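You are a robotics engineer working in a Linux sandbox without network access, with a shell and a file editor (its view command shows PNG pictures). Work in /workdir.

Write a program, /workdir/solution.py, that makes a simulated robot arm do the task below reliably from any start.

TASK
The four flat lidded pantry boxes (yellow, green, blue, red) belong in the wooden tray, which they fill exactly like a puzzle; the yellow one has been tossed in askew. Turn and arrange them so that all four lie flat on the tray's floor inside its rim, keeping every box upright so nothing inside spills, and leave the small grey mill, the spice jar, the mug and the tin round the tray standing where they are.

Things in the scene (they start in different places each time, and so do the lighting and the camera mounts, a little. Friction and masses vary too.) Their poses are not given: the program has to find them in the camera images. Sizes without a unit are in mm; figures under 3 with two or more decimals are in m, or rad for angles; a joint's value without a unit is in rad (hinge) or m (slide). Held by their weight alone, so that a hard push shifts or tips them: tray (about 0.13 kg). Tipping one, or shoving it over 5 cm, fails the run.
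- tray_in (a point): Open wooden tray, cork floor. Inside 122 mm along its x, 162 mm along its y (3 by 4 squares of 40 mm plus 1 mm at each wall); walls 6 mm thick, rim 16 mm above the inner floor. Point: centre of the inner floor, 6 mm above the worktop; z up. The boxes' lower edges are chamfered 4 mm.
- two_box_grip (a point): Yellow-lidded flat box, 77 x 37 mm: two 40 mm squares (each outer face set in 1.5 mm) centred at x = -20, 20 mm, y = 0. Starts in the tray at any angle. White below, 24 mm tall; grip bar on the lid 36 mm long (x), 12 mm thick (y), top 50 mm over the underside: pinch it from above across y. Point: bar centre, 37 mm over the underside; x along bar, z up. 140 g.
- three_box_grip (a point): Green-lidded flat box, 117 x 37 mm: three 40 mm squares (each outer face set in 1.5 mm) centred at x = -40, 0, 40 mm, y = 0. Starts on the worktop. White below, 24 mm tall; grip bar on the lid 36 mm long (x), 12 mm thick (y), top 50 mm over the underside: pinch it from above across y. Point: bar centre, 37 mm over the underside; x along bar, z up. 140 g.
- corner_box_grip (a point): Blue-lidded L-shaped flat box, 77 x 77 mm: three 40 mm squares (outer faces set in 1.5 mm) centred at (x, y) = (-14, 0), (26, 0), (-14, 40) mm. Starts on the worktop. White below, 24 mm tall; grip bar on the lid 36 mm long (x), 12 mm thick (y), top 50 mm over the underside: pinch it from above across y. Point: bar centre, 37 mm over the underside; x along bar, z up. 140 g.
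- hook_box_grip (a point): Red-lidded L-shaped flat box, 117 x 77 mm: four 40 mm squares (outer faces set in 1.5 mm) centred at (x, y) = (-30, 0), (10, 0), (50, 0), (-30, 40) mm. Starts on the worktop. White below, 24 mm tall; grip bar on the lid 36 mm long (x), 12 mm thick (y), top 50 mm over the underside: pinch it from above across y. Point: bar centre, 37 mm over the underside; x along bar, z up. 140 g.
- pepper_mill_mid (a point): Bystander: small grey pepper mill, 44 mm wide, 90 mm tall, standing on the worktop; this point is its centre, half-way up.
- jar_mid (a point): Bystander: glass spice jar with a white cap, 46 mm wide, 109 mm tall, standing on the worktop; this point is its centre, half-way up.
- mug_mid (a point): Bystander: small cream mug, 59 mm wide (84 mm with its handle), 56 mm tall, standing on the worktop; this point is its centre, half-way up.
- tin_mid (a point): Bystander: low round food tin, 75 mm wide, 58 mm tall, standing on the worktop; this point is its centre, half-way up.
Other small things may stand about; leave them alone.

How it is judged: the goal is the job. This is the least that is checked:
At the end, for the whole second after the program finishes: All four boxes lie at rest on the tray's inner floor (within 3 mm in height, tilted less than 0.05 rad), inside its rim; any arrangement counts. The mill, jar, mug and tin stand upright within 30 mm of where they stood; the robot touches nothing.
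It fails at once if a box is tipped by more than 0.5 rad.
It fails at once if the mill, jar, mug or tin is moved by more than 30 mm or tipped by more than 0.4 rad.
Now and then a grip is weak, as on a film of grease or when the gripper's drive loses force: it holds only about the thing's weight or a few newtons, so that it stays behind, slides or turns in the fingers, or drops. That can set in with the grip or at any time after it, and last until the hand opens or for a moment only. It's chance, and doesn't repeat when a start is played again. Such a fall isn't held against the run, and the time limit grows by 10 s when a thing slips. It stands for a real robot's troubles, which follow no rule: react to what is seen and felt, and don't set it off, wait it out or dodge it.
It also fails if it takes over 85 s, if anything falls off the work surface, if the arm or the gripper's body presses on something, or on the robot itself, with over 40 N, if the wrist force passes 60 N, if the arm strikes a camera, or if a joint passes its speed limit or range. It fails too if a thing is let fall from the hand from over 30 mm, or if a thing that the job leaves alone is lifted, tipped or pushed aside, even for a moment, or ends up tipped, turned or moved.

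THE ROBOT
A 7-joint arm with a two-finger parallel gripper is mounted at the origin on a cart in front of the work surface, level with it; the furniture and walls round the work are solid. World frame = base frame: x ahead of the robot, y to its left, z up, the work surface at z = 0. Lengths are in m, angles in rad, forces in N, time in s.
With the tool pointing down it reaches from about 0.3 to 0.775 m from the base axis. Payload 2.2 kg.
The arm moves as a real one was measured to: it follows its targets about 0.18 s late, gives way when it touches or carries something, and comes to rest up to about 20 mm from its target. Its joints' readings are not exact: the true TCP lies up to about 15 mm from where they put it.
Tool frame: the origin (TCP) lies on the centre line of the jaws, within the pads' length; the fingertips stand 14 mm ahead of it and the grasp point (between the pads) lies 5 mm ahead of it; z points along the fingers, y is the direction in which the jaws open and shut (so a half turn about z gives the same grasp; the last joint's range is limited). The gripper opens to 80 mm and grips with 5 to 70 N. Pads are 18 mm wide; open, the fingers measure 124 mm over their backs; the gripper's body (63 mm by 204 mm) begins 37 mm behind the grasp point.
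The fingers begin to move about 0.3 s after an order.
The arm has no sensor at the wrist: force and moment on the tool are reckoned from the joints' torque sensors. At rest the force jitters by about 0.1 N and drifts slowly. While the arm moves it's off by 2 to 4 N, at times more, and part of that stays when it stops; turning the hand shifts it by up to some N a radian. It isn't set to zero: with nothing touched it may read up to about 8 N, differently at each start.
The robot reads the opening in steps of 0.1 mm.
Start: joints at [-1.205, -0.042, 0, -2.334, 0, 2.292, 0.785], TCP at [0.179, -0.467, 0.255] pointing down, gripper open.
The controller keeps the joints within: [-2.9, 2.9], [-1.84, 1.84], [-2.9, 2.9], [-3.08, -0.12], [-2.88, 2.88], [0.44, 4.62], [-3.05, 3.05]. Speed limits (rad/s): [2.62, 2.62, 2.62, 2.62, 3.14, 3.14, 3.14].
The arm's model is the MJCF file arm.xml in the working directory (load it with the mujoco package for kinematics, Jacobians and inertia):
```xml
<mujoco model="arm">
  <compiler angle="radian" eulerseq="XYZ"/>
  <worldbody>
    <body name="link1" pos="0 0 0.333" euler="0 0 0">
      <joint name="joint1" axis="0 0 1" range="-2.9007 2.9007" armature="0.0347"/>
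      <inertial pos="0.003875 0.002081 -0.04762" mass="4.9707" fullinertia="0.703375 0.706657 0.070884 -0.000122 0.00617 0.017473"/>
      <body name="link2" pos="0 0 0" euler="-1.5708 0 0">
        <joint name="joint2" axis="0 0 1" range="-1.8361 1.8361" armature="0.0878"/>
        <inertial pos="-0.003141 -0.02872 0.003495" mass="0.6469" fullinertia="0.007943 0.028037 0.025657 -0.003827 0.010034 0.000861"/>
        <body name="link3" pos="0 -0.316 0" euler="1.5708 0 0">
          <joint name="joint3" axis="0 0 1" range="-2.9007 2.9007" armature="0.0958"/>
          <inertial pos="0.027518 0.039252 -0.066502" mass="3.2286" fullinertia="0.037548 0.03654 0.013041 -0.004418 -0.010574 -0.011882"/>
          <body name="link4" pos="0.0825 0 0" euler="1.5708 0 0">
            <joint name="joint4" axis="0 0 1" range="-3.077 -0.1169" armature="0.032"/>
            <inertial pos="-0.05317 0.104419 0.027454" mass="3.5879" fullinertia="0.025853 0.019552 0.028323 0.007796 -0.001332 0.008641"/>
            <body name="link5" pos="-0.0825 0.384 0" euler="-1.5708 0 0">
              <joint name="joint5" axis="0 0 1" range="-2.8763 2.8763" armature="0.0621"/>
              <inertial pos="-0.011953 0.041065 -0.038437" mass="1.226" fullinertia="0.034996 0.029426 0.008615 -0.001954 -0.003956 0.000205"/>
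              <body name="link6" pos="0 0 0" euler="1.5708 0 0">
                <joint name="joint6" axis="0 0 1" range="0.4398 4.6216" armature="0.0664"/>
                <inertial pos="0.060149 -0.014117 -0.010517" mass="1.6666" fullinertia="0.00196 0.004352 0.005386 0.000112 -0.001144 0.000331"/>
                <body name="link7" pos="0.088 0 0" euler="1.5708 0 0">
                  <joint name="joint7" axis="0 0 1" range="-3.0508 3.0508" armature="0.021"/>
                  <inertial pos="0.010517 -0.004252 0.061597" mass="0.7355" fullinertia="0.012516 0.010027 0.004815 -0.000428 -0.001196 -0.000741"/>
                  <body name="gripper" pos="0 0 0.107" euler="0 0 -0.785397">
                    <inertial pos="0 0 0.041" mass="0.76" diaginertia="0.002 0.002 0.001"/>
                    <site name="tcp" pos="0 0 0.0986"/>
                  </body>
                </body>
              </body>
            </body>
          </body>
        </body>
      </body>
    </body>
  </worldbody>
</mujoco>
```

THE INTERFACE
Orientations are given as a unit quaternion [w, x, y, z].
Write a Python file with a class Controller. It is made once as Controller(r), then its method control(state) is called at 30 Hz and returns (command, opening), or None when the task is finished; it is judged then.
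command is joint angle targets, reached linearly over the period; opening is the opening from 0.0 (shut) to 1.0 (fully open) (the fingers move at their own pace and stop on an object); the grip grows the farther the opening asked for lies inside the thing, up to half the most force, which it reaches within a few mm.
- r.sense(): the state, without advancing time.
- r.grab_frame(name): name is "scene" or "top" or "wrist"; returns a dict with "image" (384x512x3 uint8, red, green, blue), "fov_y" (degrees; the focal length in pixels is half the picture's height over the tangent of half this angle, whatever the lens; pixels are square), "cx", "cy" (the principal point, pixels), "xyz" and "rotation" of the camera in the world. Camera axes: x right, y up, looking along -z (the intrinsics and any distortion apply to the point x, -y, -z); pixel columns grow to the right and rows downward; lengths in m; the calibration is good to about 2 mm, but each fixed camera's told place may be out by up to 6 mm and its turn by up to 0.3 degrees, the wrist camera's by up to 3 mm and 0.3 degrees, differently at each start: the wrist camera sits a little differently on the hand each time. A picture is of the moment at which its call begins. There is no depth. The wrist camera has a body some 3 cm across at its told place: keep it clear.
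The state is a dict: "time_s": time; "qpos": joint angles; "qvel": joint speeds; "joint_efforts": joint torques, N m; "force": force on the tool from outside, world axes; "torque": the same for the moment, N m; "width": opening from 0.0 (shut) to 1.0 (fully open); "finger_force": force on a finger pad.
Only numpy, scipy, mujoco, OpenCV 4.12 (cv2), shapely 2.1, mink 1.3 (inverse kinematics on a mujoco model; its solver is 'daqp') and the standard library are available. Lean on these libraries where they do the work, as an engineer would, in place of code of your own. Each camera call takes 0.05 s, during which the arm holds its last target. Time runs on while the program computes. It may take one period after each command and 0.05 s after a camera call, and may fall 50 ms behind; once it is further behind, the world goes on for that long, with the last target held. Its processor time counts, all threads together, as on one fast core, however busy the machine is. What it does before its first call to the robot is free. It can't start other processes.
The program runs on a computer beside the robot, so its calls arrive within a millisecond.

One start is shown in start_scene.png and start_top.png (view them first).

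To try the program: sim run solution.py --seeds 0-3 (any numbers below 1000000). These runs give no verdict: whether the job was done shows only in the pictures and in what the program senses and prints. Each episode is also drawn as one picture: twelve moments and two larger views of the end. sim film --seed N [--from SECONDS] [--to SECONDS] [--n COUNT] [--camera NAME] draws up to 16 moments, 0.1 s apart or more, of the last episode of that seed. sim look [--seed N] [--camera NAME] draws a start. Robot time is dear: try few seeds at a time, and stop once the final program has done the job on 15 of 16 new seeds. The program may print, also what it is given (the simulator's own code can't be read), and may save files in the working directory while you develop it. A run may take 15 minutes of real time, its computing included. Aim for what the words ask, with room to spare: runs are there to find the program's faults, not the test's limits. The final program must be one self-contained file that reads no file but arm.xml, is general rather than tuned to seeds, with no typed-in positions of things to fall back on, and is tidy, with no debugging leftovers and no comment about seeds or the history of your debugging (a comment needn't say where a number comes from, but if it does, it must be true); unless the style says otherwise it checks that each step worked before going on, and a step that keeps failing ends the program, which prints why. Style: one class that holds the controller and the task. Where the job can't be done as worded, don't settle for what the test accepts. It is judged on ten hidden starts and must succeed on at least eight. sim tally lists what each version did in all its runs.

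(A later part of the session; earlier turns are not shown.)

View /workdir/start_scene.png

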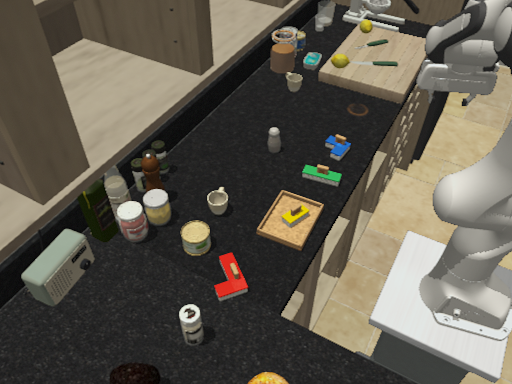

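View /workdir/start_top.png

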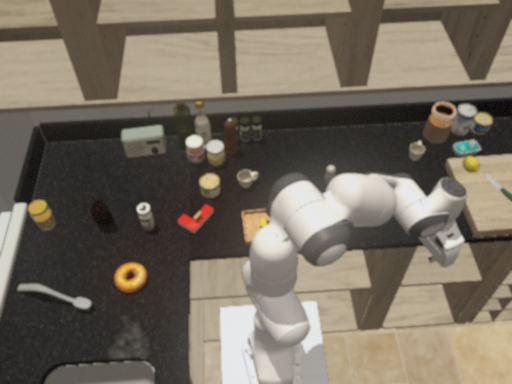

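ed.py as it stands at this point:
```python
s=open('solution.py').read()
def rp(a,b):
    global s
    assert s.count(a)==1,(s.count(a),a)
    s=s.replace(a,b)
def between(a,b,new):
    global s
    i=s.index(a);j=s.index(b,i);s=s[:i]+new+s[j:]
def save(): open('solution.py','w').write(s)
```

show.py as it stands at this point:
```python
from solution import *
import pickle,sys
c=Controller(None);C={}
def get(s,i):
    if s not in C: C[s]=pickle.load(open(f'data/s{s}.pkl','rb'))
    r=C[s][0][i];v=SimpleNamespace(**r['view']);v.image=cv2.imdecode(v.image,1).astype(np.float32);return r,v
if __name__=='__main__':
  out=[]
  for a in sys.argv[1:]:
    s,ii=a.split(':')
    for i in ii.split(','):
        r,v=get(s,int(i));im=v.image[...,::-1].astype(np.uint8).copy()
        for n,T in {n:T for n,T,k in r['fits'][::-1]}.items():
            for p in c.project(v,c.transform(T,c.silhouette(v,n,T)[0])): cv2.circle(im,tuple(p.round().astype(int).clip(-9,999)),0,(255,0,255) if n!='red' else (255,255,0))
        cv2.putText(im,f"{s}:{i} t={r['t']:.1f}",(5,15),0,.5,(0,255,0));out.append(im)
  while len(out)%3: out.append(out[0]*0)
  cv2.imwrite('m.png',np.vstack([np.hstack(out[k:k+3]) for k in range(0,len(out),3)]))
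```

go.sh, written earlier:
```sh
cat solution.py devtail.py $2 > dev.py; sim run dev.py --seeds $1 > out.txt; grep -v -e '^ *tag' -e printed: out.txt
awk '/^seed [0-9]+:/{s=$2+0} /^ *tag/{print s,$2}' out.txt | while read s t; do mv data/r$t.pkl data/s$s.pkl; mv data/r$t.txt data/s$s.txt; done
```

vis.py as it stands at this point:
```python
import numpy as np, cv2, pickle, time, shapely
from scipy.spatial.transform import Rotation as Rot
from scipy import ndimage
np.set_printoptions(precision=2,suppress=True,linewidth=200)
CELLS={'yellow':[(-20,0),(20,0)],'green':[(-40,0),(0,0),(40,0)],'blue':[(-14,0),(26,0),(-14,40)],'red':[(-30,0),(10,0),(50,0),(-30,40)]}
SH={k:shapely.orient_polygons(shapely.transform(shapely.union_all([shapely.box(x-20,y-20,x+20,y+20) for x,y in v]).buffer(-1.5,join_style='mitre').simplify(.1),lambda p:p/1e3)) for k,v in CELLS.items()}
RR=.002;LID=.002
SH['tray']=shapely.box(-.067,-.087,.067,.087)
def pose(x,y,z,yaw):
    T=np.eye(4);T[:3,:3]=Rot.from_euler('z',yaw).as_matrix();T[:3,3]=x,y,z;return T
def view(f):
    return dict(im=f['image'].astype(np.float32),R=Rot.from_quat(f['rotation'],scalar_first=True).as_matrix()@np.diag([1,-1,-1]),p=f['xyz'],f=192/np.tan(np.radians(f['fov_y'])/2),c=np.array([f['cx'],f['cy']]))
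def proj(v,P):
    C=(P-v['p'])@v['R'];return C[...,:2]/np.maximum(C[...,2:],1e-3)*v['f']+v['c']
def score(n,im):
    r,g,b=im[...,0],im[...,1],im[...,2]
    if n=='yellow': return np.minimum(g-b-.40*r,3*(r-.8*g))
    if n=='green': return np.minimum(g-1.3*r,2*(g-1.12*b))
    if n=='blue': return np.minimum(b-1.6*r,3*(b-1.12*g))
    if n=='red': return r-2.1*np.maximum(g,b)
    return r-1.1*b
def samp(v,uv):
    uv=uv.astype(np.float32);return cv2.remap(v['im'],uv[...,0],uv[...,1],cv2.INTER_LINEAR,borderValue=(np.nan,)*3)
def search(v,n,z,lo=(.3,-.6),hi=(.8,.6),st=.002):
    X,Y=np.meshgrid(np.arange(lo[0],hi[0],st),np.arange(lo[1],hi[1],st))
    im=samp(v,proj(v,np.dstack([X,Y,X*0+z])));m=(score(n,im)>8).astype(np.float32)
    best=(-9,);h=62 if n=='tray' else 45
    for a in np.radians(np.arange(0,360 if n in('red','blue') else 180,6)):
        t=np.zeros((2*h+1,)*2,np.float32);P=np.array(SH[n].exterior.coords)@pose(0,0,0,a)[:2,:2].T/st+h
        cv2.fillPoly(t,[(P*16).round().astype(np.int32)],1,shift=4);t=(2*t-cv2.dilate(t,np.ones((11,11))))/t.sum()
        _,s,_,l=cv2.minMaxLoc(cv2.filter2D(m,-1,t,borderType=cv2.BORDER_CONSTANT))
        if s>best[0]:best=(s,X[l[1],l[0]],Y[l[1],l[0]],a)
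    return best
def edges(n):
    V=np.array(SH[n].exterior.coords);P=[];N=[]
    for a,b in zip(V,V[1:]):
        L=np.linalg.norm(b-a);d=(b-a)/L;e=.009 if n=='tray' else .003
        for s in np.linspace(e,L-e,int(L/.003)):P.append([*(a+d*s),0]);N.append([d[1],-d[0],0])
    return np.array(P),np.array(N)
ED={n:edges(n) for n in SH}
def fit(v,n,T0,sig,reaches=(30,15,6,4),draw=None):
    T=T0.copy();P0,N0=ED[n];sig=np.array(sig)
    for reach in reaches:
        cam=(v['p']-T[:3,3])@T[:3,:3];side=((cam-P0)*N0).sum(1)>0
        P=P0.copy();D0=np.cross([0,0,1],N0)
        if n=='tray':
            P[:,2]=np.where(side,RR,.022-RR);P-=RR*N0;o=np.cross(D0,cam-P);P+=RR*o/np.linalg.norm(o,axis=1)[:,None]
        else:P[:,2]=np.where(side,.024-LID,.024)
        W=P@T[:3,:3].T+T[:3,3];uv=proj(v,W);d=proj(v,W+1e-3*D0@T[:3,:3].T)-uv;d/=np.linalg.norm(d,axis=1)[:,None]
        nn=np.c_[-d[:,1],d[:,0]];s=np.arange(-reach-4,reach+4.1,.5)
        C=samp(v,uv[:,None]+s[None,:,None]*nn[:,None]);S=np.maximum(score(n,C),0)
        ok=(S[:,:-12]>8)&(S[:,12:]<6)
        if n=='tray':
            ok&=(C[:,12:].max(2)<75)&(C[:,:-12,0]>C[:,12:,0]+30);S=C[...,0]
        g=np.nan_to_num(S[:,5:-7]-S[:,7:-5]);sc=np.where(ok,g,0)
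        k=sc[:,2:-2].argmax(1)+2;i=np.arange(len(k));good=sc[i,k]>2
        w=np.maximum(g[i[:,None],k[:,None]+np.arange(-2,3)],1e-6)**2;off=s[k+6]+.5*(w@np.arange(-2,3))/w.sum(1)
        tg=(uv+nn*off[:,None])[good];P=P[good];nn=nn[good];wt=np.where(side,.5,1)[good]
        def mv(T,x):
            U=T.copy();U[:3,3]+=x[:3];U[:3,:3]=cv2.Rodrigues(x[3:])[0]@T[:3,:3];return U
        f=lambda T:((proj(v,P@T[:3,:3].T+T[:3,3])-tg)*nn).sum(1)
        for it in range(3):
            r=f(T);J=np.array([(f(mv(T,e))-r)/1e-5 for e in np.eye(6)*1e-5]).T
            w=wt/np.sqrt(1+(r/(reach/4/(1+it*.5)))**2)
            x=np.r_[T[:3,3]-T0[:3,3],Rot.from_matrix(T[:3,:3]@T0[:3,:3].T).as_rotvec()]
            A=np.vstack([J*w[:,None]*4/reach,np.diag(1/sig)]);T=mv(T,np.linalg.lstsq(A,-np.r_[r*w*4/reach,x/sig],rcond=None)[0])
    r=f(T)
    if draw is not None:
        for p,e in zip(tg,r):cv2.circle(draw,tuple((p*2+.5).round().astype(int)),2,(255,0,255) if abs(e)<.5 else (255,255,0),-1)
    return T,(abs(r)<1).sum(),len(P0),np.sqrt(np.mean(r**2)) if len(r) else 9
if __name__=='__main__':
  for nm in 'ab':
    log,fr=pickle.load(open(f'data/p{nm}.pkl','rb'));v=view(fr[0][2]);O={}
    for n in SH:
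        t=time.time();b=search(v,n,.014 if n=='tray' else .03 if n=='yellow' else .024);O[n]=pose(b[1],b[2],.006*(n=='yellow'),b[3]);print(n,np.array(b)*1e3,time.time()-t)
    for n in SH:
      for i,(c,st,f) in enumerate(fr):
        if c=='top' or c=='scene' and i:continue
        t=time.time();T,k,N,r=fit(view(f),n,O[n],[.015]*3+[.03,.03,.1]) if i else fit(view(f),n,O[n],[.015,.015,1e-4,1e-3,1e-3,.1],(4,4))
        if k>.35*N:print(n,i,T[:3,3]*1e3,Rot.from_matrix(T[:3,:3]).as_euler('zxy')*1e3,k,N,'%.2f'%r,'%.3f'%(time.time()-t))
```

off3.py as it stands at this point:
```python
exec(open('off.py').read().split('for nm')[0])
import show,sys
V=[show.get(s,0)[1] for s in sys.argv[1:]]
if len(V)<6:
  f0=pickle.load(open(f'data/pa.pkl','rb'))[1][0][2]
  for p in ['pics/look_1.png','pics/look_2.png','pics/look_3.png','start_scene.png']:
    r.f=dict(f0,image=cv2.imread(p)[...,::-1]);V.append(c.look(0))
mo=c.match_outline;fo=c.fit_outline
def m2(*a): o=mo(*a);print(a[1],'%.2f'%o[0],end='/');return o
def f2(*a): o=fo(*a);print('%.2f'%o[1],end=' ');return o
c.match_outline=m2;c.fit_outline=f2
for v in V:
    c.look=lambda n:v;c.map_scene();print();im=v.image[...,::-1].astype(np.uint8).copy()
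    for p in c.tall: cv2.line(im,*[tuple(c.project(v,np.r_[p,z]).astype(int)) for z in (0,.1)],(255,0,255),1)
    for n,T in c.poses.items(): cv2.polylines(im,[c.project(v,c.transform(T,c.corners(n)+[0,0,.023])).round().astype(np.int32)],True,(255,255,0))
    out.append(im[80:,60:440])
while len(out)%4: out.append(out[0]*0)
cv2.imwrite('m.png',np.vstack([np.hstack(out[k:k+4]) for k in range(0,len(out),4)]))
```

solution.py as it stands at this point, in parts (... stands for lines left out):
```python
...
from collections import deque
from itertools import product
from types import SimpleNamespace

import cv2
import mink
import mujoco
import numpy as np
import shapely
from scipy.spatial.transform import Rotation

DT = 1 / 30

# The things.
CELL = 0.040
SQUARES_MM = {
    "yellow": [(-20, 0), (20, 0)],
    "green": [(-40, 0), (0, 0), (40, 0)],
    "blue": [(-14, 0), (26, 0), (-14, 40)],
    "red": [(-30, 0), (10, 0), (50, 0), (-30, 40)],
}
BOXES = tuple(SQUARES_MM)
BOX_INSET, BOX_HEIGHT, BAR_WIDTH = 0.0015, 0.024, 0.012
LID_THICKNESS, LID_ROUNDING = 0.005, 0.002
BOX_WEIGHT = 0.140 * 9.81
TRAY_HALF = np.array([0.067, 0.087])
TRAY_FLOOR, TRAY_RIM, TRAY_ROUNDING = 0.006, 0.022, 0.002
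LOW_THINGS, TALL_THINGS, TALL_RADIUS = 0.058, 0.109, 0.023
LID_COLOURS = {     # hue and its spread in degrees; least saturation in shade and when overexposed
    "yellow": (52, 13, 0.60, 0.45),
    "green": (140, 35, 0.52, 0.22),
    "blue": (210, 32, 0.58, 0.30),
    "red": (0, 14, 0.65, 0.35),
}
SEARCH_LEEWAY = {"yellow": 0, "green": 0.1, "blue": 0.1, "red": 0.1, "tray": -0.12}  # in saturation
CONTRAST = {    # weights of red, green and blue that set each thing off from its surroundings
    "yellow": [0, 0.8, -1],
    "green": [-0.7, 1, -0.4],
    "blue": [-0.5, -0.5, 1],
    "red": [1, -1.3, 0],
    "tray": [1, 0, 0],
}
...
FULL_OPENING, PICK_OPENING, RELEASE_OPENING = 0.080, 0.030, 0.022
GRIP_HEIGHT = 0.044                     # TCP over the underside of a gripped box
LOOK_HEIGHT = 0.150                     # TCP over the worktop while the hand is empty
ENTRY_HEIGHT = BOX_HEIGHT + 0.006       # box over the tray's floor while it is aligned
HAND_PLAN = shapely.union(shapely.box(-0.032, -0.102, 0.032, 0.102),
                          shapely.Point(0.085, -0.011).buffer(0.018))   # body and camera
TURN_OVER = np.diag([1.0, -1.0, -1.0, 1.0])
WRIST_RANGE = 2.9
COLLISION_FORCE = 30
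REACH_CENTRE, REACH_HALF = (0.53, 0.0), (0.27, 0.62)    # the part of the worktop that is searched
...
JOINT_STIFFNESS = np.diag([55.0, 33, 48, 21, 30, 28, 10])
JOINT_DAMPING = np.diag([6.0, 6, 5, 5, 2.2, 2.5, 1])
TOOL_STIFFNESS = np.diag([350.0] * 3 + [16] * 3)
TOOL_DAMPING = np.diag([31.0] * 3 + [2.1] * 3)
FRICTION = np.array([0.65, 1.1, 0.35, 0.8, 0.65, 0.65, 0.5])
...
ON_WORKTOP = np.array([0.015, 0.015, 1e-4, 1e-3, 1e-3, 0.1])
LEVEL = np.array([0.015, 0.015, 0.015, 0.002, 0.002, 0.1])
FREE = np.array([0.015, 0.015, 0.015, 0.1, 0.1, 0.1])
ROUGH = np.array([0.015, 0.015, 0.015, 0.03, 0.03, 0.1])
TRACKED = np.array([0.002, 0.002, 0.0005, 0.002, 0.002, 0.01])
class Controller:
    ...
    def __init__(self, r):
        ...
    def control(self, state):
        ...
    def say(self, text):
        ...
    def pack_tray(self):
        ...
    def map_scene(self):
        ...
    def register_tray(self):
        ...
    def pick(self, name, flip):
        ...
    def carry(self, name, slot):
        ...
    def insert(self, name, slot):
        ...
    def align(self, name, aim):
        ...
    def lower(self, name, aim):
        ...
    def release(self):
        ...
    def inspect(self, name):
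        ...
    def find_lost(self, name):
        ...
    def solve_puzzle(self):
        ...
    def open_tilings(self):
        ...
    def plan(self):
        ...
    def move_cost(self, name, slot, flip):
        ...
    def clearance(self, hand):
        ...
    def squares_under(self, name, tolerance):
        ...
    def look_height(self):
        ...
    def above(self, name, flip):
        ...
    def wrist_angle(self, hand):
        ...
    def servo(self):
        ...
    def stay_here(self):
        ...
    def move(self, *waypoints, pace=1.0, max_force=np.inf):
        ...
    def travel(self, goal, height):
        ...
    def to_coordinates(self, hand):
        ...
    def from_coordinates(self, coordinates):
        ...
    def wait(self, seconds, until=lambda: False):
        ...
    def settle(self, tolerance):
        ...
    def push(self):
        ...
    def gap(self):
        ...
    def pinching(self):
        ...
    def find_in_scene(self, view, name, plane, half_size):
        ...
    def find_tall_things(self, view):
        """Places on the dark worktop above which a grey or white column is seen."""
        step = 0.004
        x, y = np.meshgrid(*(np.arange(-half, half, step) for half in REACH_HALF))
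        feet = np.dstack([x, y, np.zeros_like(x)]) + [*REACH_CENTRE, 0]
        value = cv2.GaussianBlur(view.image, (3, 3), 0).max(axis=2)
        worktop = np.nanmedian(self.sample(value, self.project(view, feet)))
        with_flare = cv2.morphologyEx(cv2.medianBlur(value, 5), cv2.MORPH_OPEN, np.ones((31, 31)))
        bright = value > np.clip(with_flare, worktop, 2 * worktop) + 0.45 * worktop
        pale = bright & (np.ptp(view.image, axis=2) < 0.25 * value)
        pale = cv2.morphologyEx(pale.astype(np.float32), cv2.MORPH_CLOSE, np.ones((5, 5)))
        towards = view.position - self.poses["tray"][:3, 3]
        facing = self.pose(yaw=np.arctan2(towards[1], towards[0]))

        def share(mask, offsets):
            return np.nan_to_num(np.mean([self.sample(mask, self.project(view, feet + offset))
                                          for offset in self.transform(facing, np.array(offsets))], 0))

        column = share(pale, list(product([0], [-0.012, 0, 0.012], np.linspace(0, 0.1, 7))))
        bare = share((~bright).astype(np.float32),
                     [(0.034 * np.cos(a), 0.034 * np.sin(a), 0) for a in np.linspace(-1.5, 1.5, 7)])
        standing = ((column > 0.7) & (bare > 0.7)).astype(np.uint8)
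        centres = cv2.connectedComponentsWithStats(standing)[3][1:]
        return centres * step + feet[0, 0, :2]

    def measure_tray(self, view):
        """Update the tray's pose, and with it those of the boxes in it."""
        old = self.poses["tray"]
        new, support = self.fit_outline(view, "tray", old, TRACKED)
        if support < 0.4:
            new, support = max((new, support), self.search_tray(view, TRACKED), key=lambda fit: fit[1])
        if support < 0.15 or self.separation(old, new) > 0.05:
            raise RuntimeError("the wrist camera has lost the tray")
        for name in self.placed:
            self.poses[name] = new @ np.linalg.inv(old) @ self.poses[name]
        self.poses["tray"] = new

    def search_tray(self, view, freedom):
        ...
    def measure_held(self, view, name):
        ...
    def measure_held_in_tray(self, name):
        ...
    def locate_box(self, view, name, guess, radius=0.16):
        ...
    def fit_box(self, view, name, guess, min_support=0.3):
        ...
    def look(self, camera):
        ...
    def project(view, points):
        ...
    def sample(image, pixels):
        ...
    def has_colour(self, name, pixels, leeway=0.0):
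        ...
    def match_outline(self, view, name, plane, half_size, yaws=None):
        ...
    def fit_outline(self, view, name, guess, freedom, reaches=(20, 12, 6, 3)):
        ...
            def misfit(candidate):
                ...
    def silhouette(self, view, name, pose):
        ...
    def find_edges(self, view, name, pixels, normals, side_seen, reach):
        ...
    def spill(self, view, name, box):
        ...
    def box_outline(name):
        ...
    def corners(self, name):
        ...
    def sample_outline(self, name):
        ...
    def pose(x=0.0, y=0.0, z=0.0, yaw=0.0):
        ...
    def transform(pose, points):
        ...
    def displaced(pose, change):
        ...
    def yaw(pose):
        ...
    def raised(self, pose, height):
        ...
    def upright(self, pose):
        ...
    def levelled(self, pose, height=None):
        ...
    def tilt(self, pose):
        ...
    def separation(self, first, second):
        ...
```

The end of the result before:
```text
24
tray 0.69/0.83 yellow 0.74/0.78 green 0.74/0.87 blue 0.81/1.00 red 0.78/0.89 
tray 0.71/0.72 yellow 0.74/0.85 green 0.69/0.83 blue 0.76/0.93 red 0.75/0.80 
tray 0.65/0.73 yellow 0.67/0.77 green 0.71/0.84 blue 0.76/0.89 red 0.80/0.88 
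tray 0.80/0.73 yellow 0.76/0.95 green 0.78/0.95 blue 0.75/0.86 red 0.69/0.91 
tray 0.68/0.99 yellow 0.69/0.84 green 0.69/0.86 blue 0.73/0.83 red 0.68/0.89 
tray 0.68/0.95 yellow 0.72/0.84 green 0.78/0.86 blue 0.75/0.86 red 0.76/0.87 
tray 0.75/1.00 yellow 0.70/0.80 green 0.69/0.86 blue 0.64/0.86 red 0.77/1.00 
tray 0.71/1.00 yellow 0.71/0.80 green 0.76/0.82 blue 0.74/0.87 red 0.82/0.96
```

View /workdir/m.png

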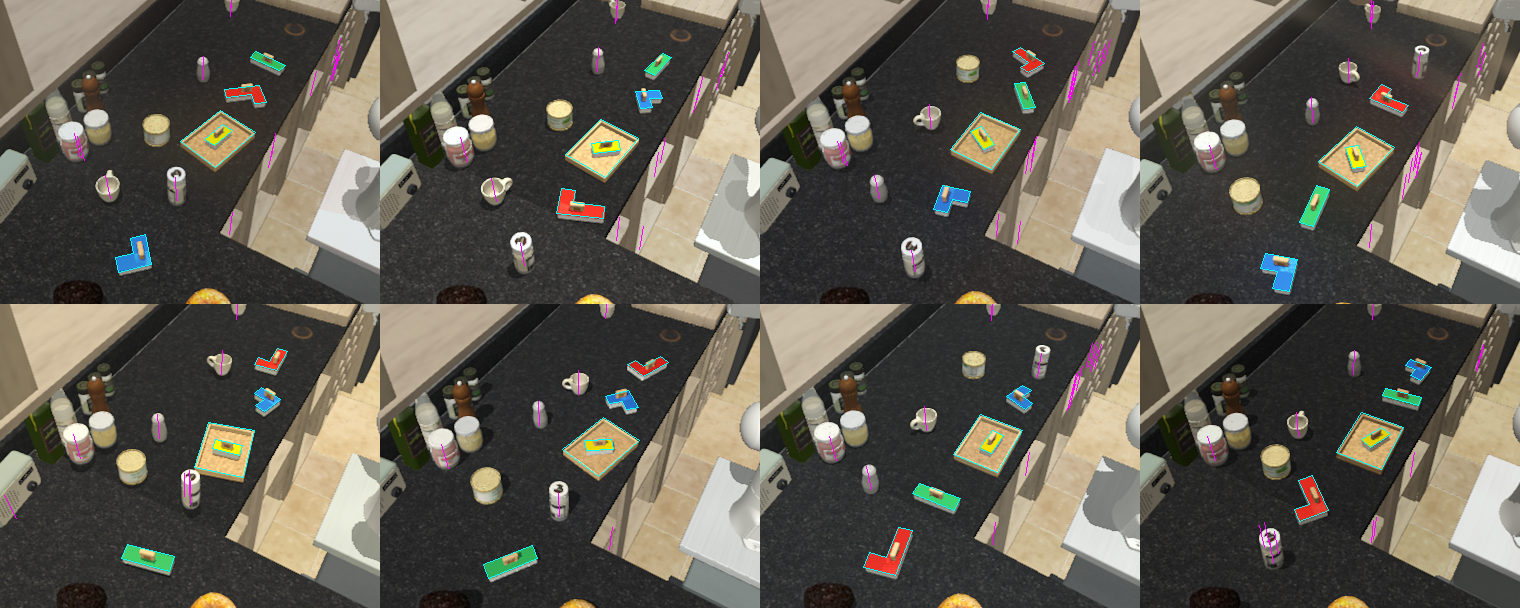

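```bash
cd /workdir; python - <<'E'
from ed import *
between("        pale = bright & (np.ptp","        towards =",'''        grey = np.ptp(view.image, axis=2) < 4 + 0.22 * value
        disc = cv2.getStructuringElement(cv2.MORPH_ELLIPSE, (11, 11))
        pale = cv2.morphologyEx((grey & bright).astype(np.float32), cv2.MORPH_CLOSE, disc)
''')
rp("share((~bright).astype","share((grey & ~bright).astype")
save()
E
python off3.py 4 5 6 7 >/dev/null; bash go.sh 4-5; grep -h -e rel -e final -e plan -e spill -e '##' data/s4.txt data/s5.txt
```

View /workdir/m.png

```text
seed 4: ran (40.46 s, 0.51 s of it while the program computed)
  peaks (forces smoothed over 0.04 s; joint_speed as a share of its limit): {'wrist_N': 6.09, 'joint_speed': 0.56}
     13.8 s  in place: yellow
     25.5 s  in place: yellow, red
     37.2 s  in place: yellow, red, green
     39.1 s  giving up: no room for the hand at the blue box
seed 5: ran (30.67 s, 0.49 s of it while the program computed)
  peaks (forces smoothed over 0.04 s; joint_speed as a share of its limit): {'wrist_N': 3.93, 'joint_speed': 0.58}
     15.3 s  in place: yellow
     27.5 s  in place: yellow, red
     29.3 s  giving up: no room for the hand at the blue box
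seed 4 drawn, picture: /workdir/pics/film_10_4.png
seed 5 drawn, picture: /workdir/pics/film_10_5.png
2 run
0.00 plan yellow -0.0 0.0 6.0 | -1571 0 0 flip 3.1 room 115 114
3.02 plan yellow -0.0 0.0 6.0 | -1571 0 0 flip 3.1 room 115 114
7.88   rel 0.8 3.3 71.3 | -8 -0 -1 F [ 5.   1.9 -3.1]
9.22   rel 0.5 1.1 31.0 | 3 -0 -1 F [ 5.1  1.5 -1.6]
10.21   rel -0.9 -0.1 29.1 | 2 0 -1 F [ 5.   1.5 -1.5]
11.16   rel 0.5 -0.0 31.1 | -2 -0 -1 F [ 4.5  2.1 -0.9]
12.41   rel 0.3 1.2 -0.4 | 0 0 -1 F [ 5.5  2.5 -1.4]
13.82   final yellow 0.9 1.1 -1.0 | -1 0 -0
13.82 ## in place: yellow
13.82 plan red -10.0 -60.0 6.0 | 0 0 0 flip 0.0 room 53 130
18.49     spill 0.010
20.64   rel 3.7 -0.1 70.2 | -4 -0 1 F [ 1.2 -1.7 -1.5]
21.99   rel 0.9 -0.0 30.4 | -2 -0 1 F [-0.4 -1.4 -0.9]
22.81   rel -0.6 -0.3 30.1 | 1 -0 1 F [ 0.3 -1.  -1. ]
24.06   rel 0.7 -0.5 -0.9 | 2 0 1 F [-0.2 -2.3  0.7]
25.48   final yellow 1.0 2.0 0.2 | 11 -0 0
25.48   final red 1.0 -0.3 -1.5 | 5 0 0
25.48 ## in place: yellow, red
25.48 plan green 40.0 20.0 6.0 | 1571 0 0 flip 0.0 room 111 119
32.46     spill 0.023
32.46   rel -4.3 -0.9 66.9 | -8 -0 0 F [ 3.   0.9 -2.6]
33.77     spill 0.039
33.77   rel -2.5 -1.7 31.1 | 3 1 -0 F [ 4.5  1.6 -2.5]
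34.52     spill 0.031
34.52   rel -0.4 0.0 30.1 | -3 -0 0 F [ 4.4  1.2 -2.3]
35.77     spill 0.019
35.77   rel -0.3 -0.5 -0.4 | -5 -0 1 F [ 3.9  1.3 -2.6]
37.19   final yellow -1.2 1.6 0.8 | 1 -0 -0
37.19   final red 0.8 0.9 0.0 | 2 -1 -0
37.19   final green 2.4 -0.5 -2.5 | -7 -0 0
37.19 ## in place: yellow, red, green
37.19 plan blue -40.0 46.0 6.0 | -1571 0 0 flip 3.1 room -23 56
39.11 ## giving up: no room for the hand at the blue box
0.00 plan yellow 0.0 0.0 6.0 | 1571 0 0 flip 0.0 room 99 153
3.04 plan yellow 0.0 0.0 6.0 | 1571 0 0 flip 0.0 room 99 153
8.39   rel -3.4 -3.8 70.5 | -5 -0 1 F [ 0.4 -7.5 -2. ]
9.74   rel -0.9 -0.5 30.9 | 6 0 2 F [ 0.9 -8.  -1.4]
10.72   rel 1.0 -1.1 29.3 | -6 -0 2 F [ 1.6 -8.1 -2.1]
11.68   rel -1.2 0.5 30.5 | 6 0 1 F [ 1.4 -7.8 -1.8]
12.59   rel -0.2 -0.1 29.8 | -3 0 1 F [ 0.7 -8.  -2.2]
13.84   rel -0.0 0.4 -0.3 | -7 -0 3 F [ 1.2 -8.6 -2.7]
15.26   final yellow -0.4 0.3 -0.9 | -8 -0 0
15.26 ## in place: yellow
15.26 plan red 10.0 60.0 6.0 | 3142 0 0 flip 3.1 room 50 141
22.74   rel -1.1 -2.0 70.6 | 2 -0 -2 F [-1.7 -4.4 -1.3]
24.09   rel -1.5 1.5 30.8 | -5 0 -2 F [-2.2 -4.7 -1.2]
24.88   rel -0.2 0.4 29.9 | 1 -0 -1 F [-1.9 -4.6 -1.6]
26.12   rel -1.1 -0.3 0.6 | -4 1 -0 F [-2.2 -4.6  0.4]
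27.54   final yellow 0.0 -0.1 -0.4 | -5 -0 -0
27.54   final red -0.9 -0.3 -0.9 | 4 -0 -0
27.54 ## in place: yellow, red
27.54 plan blue 40.0 -46.0 6.0 | 1571 0 0 flip 3.1 room -13 45
29.32 ## giving up: no room for the hand at the blue box
```

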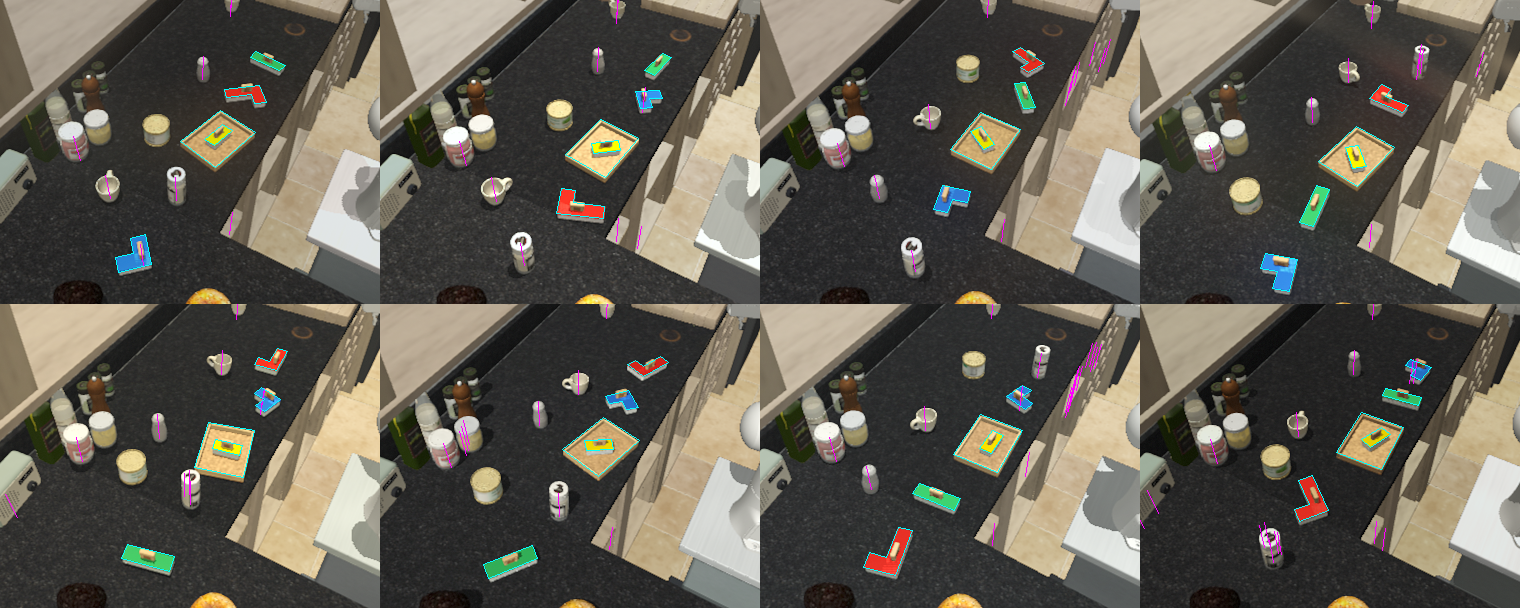

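```bash
cd /workdir; python - <<'E'
from ed import *
between("        disc = cv2.get","        towards =",'''        pale = cv2.morphologyEx((grey & bright).astype(np.uint8), cv2.MORPH_CLOSE, np.ones((5, 5)))
        vivid = np.ptp(view.image, axis=2) > 20 + 0.35 * value
        pale = ndimage.binary_fill_holes(pale) & ~vivid
''')
between("        def share(mask","    def measure_tray",'''        def share(mask, offsets):
            samples = [self.sample(mask.astype(np.float32), self.project(view, feet + offset))
                       for offset in self.transform(facing, np.array(offsets))]
            return np.nan_to_num(np.mean(samples, axis=0))

        column = share(pale, list(product([0], [-0.012, 0, 0.012], np.linspace(0, 0.1, 7))))
        bare = share(grey & ~bright, [(radius * np.cos(a), radius * np.sin(a), 0) for radius, a
                                      in product((0.034, 0.046), np.linspace(-1.5, 1.5, 7))])
        standing = (column > 0.7) & (bare > 0.7)
        for name, pose in self.poses.items():
            footprint = shapely.Polygon(self.transform(pose, self.corners(name))).buffer(0.015)
            standing[standing] = ~shapely.contains_xy(footprint, feet[standing][:, :2])
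        _, _, stats, centres = cv2.connectedComponentsWithStats(standing.astype(np.uint8))
        return centres[1:][stats[1:, cv2.CC_STAT_AREA] >= 8] * step + feet[0, 0, :2]

''')
rp("from scipy.spatial","from scipy import ndimage\nfrom scipy.spatial")
save()
E
sed -i 's/^for v in V:/cc=cv2.connectedComponentsWithStats\ndef c2(a): o=cc(a);print([(int(x*4+260),int(y*4-620),int(k)) for (x,y),k in zip(o[3][1:],o[2][1:,4]) if x*4<440 and abs(y*4-620)<500]);return o\ncv2.connectedComponentsWithStats=c2\nfor v in V:/' off3.py; python off3.py 4 5 6 7; cp m.png m2.png; grep -e '^3[2-7].*look' data/s4.txt; tail -22 data/s4.txt; python show.py 4:$(grep -e '^3[2-7].*look' -e '^25.*look' data/s4.txt | awk '{print $3}' | paste -sd,)
```

View /workdir/m2.png

View /workdir/m.png

```text
24
tray 0.69/0.83 yellow 0.74/0.78 green 0.74/0.87 blue 0.81/1.00 red 0.78/0.89 [(644, -217, 59), (481, 225, 98), (313, 250, 13), (633, 309, 108)]

tray 0.71/0.72 yellow 0.74/0.85 green 0.69/0.83 blue 0.76/0.93 red 0.75/0.80 [(658, -298, 73), (260, 246, 2), (317, 254, 20), (639, 303, 100), (478, 411, 98)]

tray 0.65/0.73 yellow 0.67/0.77 green 0.71/0.84 blue 0.76/0.89 red 0.80/0.88 [(643, 7, 95), (320, 24, 1), (316, 250, 41), (635, 290, 51), (451, 415, 93)]

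tray 0.80/0.73 yellow 0.76/0.95 green 0.78/0.95 blue 0.75/0.86 red 0.69/0.91 [(460, -456, 1), (464, -440, 7), (446, -388, 73), (637, -254, 77), (644, -39, 41), (304, 252, 41)]

tray 0.68/0.99 yellow 0.69/0.84 green 0.69/0.86 blue 0.73/0.83 red 0.68/0.89 [(593, -292, 81), (622, 48, 68), (434, 196, 97)]

tray 0.68/0.95 yellow 0.72/0.84 green 0.78/0.86 blue 0.75/0.86 red 0.76/0.87 [(614, -172, 93), (648, 4, 65), (441, 241, 98), (287, 265, 93)]

tray 0.75/1.00 yellow 0.70/0.80 green 0.69/0.86 blue 0.64/0.86 red 0.77/1.00 [(427, -379, 121), (308, -24, 1), (308, -8, 1), (621, 12, 101), (302, 16, 27), (287, 251, 71), (635, 262, 61)]

tray 0.71/1.00 yellow 0.71/0.80 green 0.76/0.82 blue 0.74/0.87 red 0.82/0.96 [(619, -281, 67), (628, 42, 99), (290, 238, 2), (292, 248, 1), (471, 400, 100), (492, 372, 1), (504, 372, 1), (508, 384, 1)]

32.46 look 25 measure_held_in_tray<measure_held_in_tray
33.77 look 26 measure_held_in_tray<measure_held_in_tray
34.52 look 27 measure_held_in_tray<measure_held_in_tray
35.77 look 28 measure_held_in_tray<measure_held_in_tray
37.19 look 29 inspect<pack_tray
35.77     fit green 530.1 6.9 10.1 | 1310 -15 -25  0.58
35.77     spill 0.019
35.77   held True -1.6 -0.2 -47.4 | 1 2 -1 gap 11.8 ff 34.9
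35.77     fit tray 486.1 -2.0 3.5 | -256 -14 -25  0.45
35.77   rel -0.3 -0.5 -0.4 | -5 -0 1 F [ 3.9  1.3 -2.6]
37.19 look 29 inspect<pack_tray
37.19     fit tray 487.2 -5.7 3.5 | -257 -14 -25  0.73
37.19     fit yellow 488.3 -5.5 9.2 | -1823 -29 -17  1.00
37.19     fit yellow 488.9 -4.8 10.3 | -1827 -15 -25  1.00
37.19     fit red 463.1 -60.9 9.8 | -242 -40 -29  0.82
37.19     fit red 463.1 -60.4 9.7 | -256 -15 -25  0.82
37.19     fit green 532.2 6.0 7.6 | 1309 -49 -22  1.00
37.19     fit green 532.0 5.7 8.0 | 1306 -15 -25  0.88
37.19   final yellow -1.2 1.6 0.8 | 1 -0 -0
37.19   final red 0.8 0.9 0.0 | 2 -1 -0
37.19   final green 2.4 -0.5 -2.5 | -7 -0 0
37.19 ## in place: yellow, red, green
37.19 plan blue -40.0 46.0 6.0 | -1571 0 0 flip 3.1 room -23 56
39.11 look 30 pick<pack_tray
39.11     fit blue 482.6 409.4 8.1 | -831 6 -15  0.99
39.11     fit blue 483.0 408.9 7.7 | -834 -14 -25  0.99
39.11 ## giving up: no room for the hand at the blue box
```

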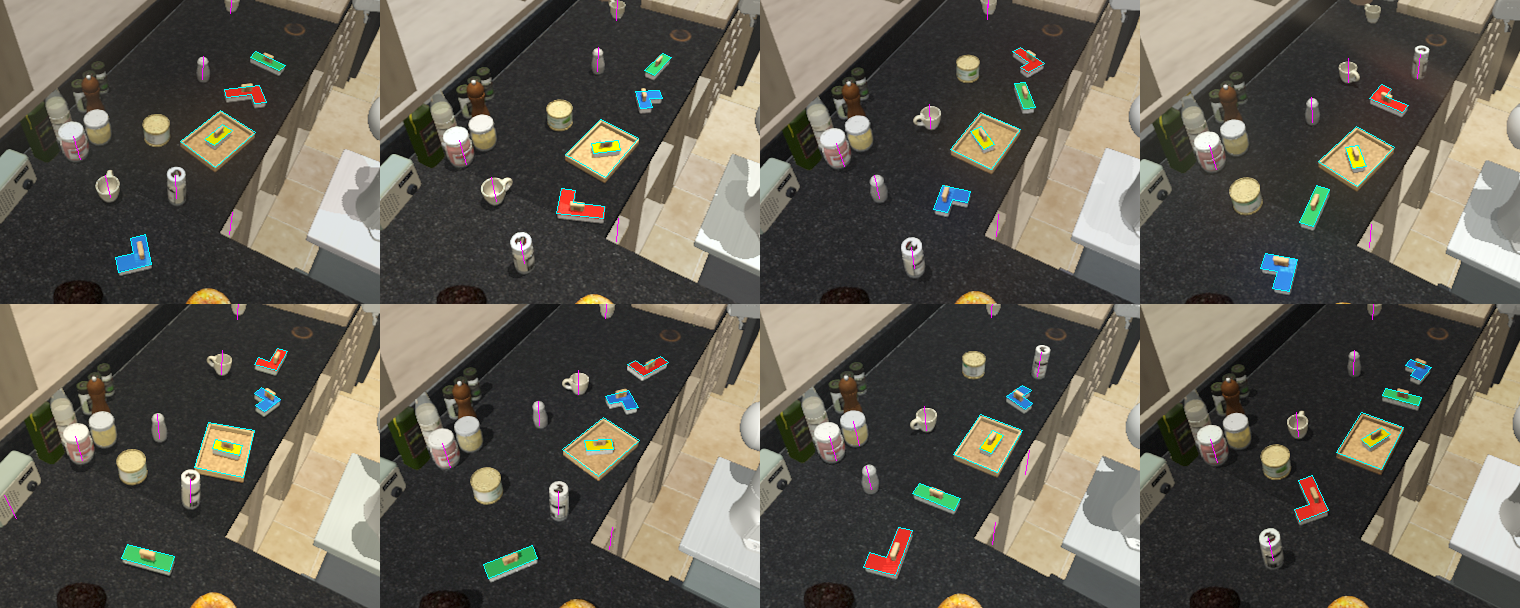

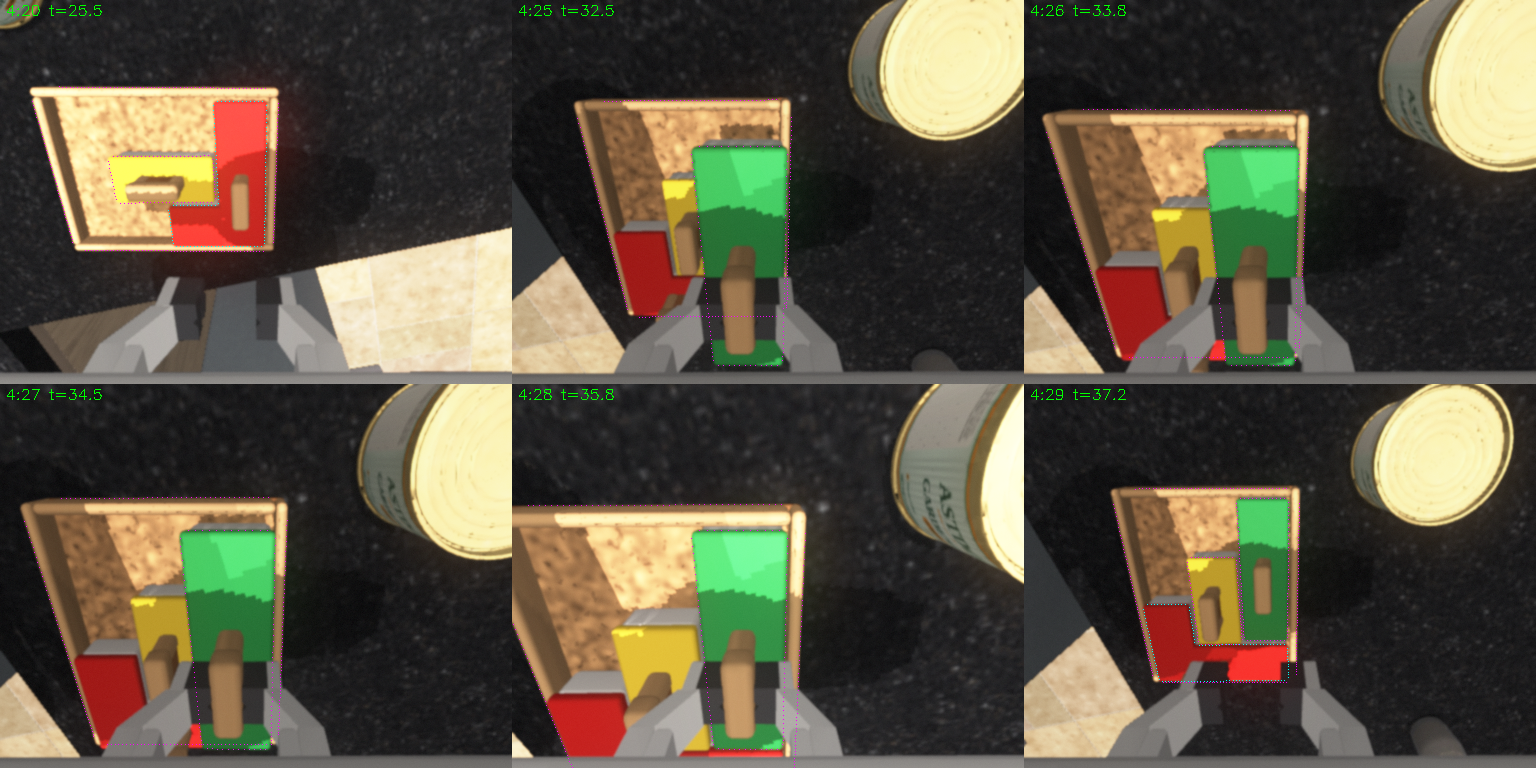

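```bash
cd /workdir; sed -n '/plan green/,/^34.52   rel/p' data/s4.txt; cat > res.py <<'E'
from show import *
out=[]
for a in sys.argv[1:]:
    s,i=a.split(':');r,v=get(s,int(i));im=cv2.resize(v.image[...,::-1].astype(np.uint8),None,fx=3,fy=3,interpolation=cv2.INTER_CUBIC)
    for n,T in {n:T for n,T,k in r['fits']}.items():
        P,side,tr=c.silhouette(v,n,T);px=c.project(v,c.transform(T,P));al=np.cross([0,0,1],c.edge_points[n][1]);t=c.project(v,c.transform(T,P+1e-3*al))-px;nn=t[:,::-1]*[-1,1]/np.linalg.norm(t,axis=1,keepdims=True)
        e,f=c.find_edges(v,n,px,nn,side,6)
        for p in e[f]: cv2.circle(im,tuple((p*3+1).round().astype(int)),2,(255,0,255),-1)
        for p in px: cv2.circle(im,tuple((p*3+1).round().astype(int).clip(-9,2999)),1,(255,255,0),-1)
    out.append(im[250:,150:900])
cv2.imwrite('m.png',np.hstack(out))
E
python res.py 4:26 4:24
```

View /workdir/m.png

```text
25.48 plan green 40.0 20.0 6.0 | 1571 0 0 flip 0.0 room 111 119
27.29 look 21 pick<pack_tray
27.29     fit green 489.9 -399.3 6.6 | -155 -29 -14  0.99
27.29     fit green 490.2 -399.0 7.0 | -155 -14 -25  0.99
28.71 look 22 pick<pack_tray
28.71     fit green 490.2 -396.5 5.9 | -152 -27 -12  0.88
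28.71     fit green 490.2 -396.2 6.1 | -153 -14 -23  0.84
29.66 look 23 pick<pack_tray
29.66     fit green 491.0 -396.2 6.1 | -151 -19 -13  0.69
29.66     fit green 491.1 -396.1 6.4 | -152 -13 -23  0.69
29.66   held True 1.4 -0.5 -45.1 | 2 -0 0 gap 11.8 ff 34.9
30.24 look 24 pick<pack_tray
30.24     fit green 492.7 -397.8 22.6 | -148 -23 -11  0.69
30.24     fit green 492.8 -397.6 23.0 | -149 -13 -23  0.66
30.24   held True 1.5 -0.5 -45.0 | 2 -0 -2 gap 11.8 ff 34.9
32.46 look 25 measure_held_in_tray<measure_held_in_tray
32.46     fit green 530.0 1.9 79.1 | 1307 -42 -30  0.71
32.46     fit green 529.0 -0.3 78.4 | 1301 -14 -25  0.57
32.46     spill 0.023
32.46   held True -1.9 -0.1 -47.6 | -1 -1 -0 gap 11.8 ff 34.9
32.46     fit tray 487.2 -5.8 4.5 | -261 -14 -25  0.63
32.46   rel -4.3 -0.9 66.9 | -8 -0 0 F [ 3.   0.9 -2.6]
33.77 look 26 measure_held_in_tray<measure_held_in_tray
33.77     fit green 531.3 5.9 42.5 | 1319 -45 -33  0.69
33.77     fit green 530.1 3.3 41.6 | 1314 -14 -25  0.59
33.77     spill 0.039
33.77   held True -2.6 -0.2 -48.1 | 1 -0 0 gap 11.8 ff 34.9
33.77     fit tray 486.3 -3.5 3.5 | -260 -14 -25  0.67
33.77   rel -2.5 -1.7 31.1 | 3 1 -0 F [ 4.5  1.6 -2.5]
34.52 look 27 measure_held_in_tray<measure_held_in_tray
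34.52     fit green 530.2 8.4 41.5 | 1314 -46 -39  0.69
34.52     fit green 529.0 5.8 40.6 | 1309 -15 -25  0.59
34.52     spill 0.031
34.52   held True -2.5 -0.2 -48.0 | 1 2 -1 gap 11.8 ff 34.9
34.52     fit tray 486.2 -3.3 3.5 | -260 -14 -25  0.68
34.52   rel -0.4 0.0 30.1 | -3 -0 0 F [ 4.4  1.2 -2.3]
```

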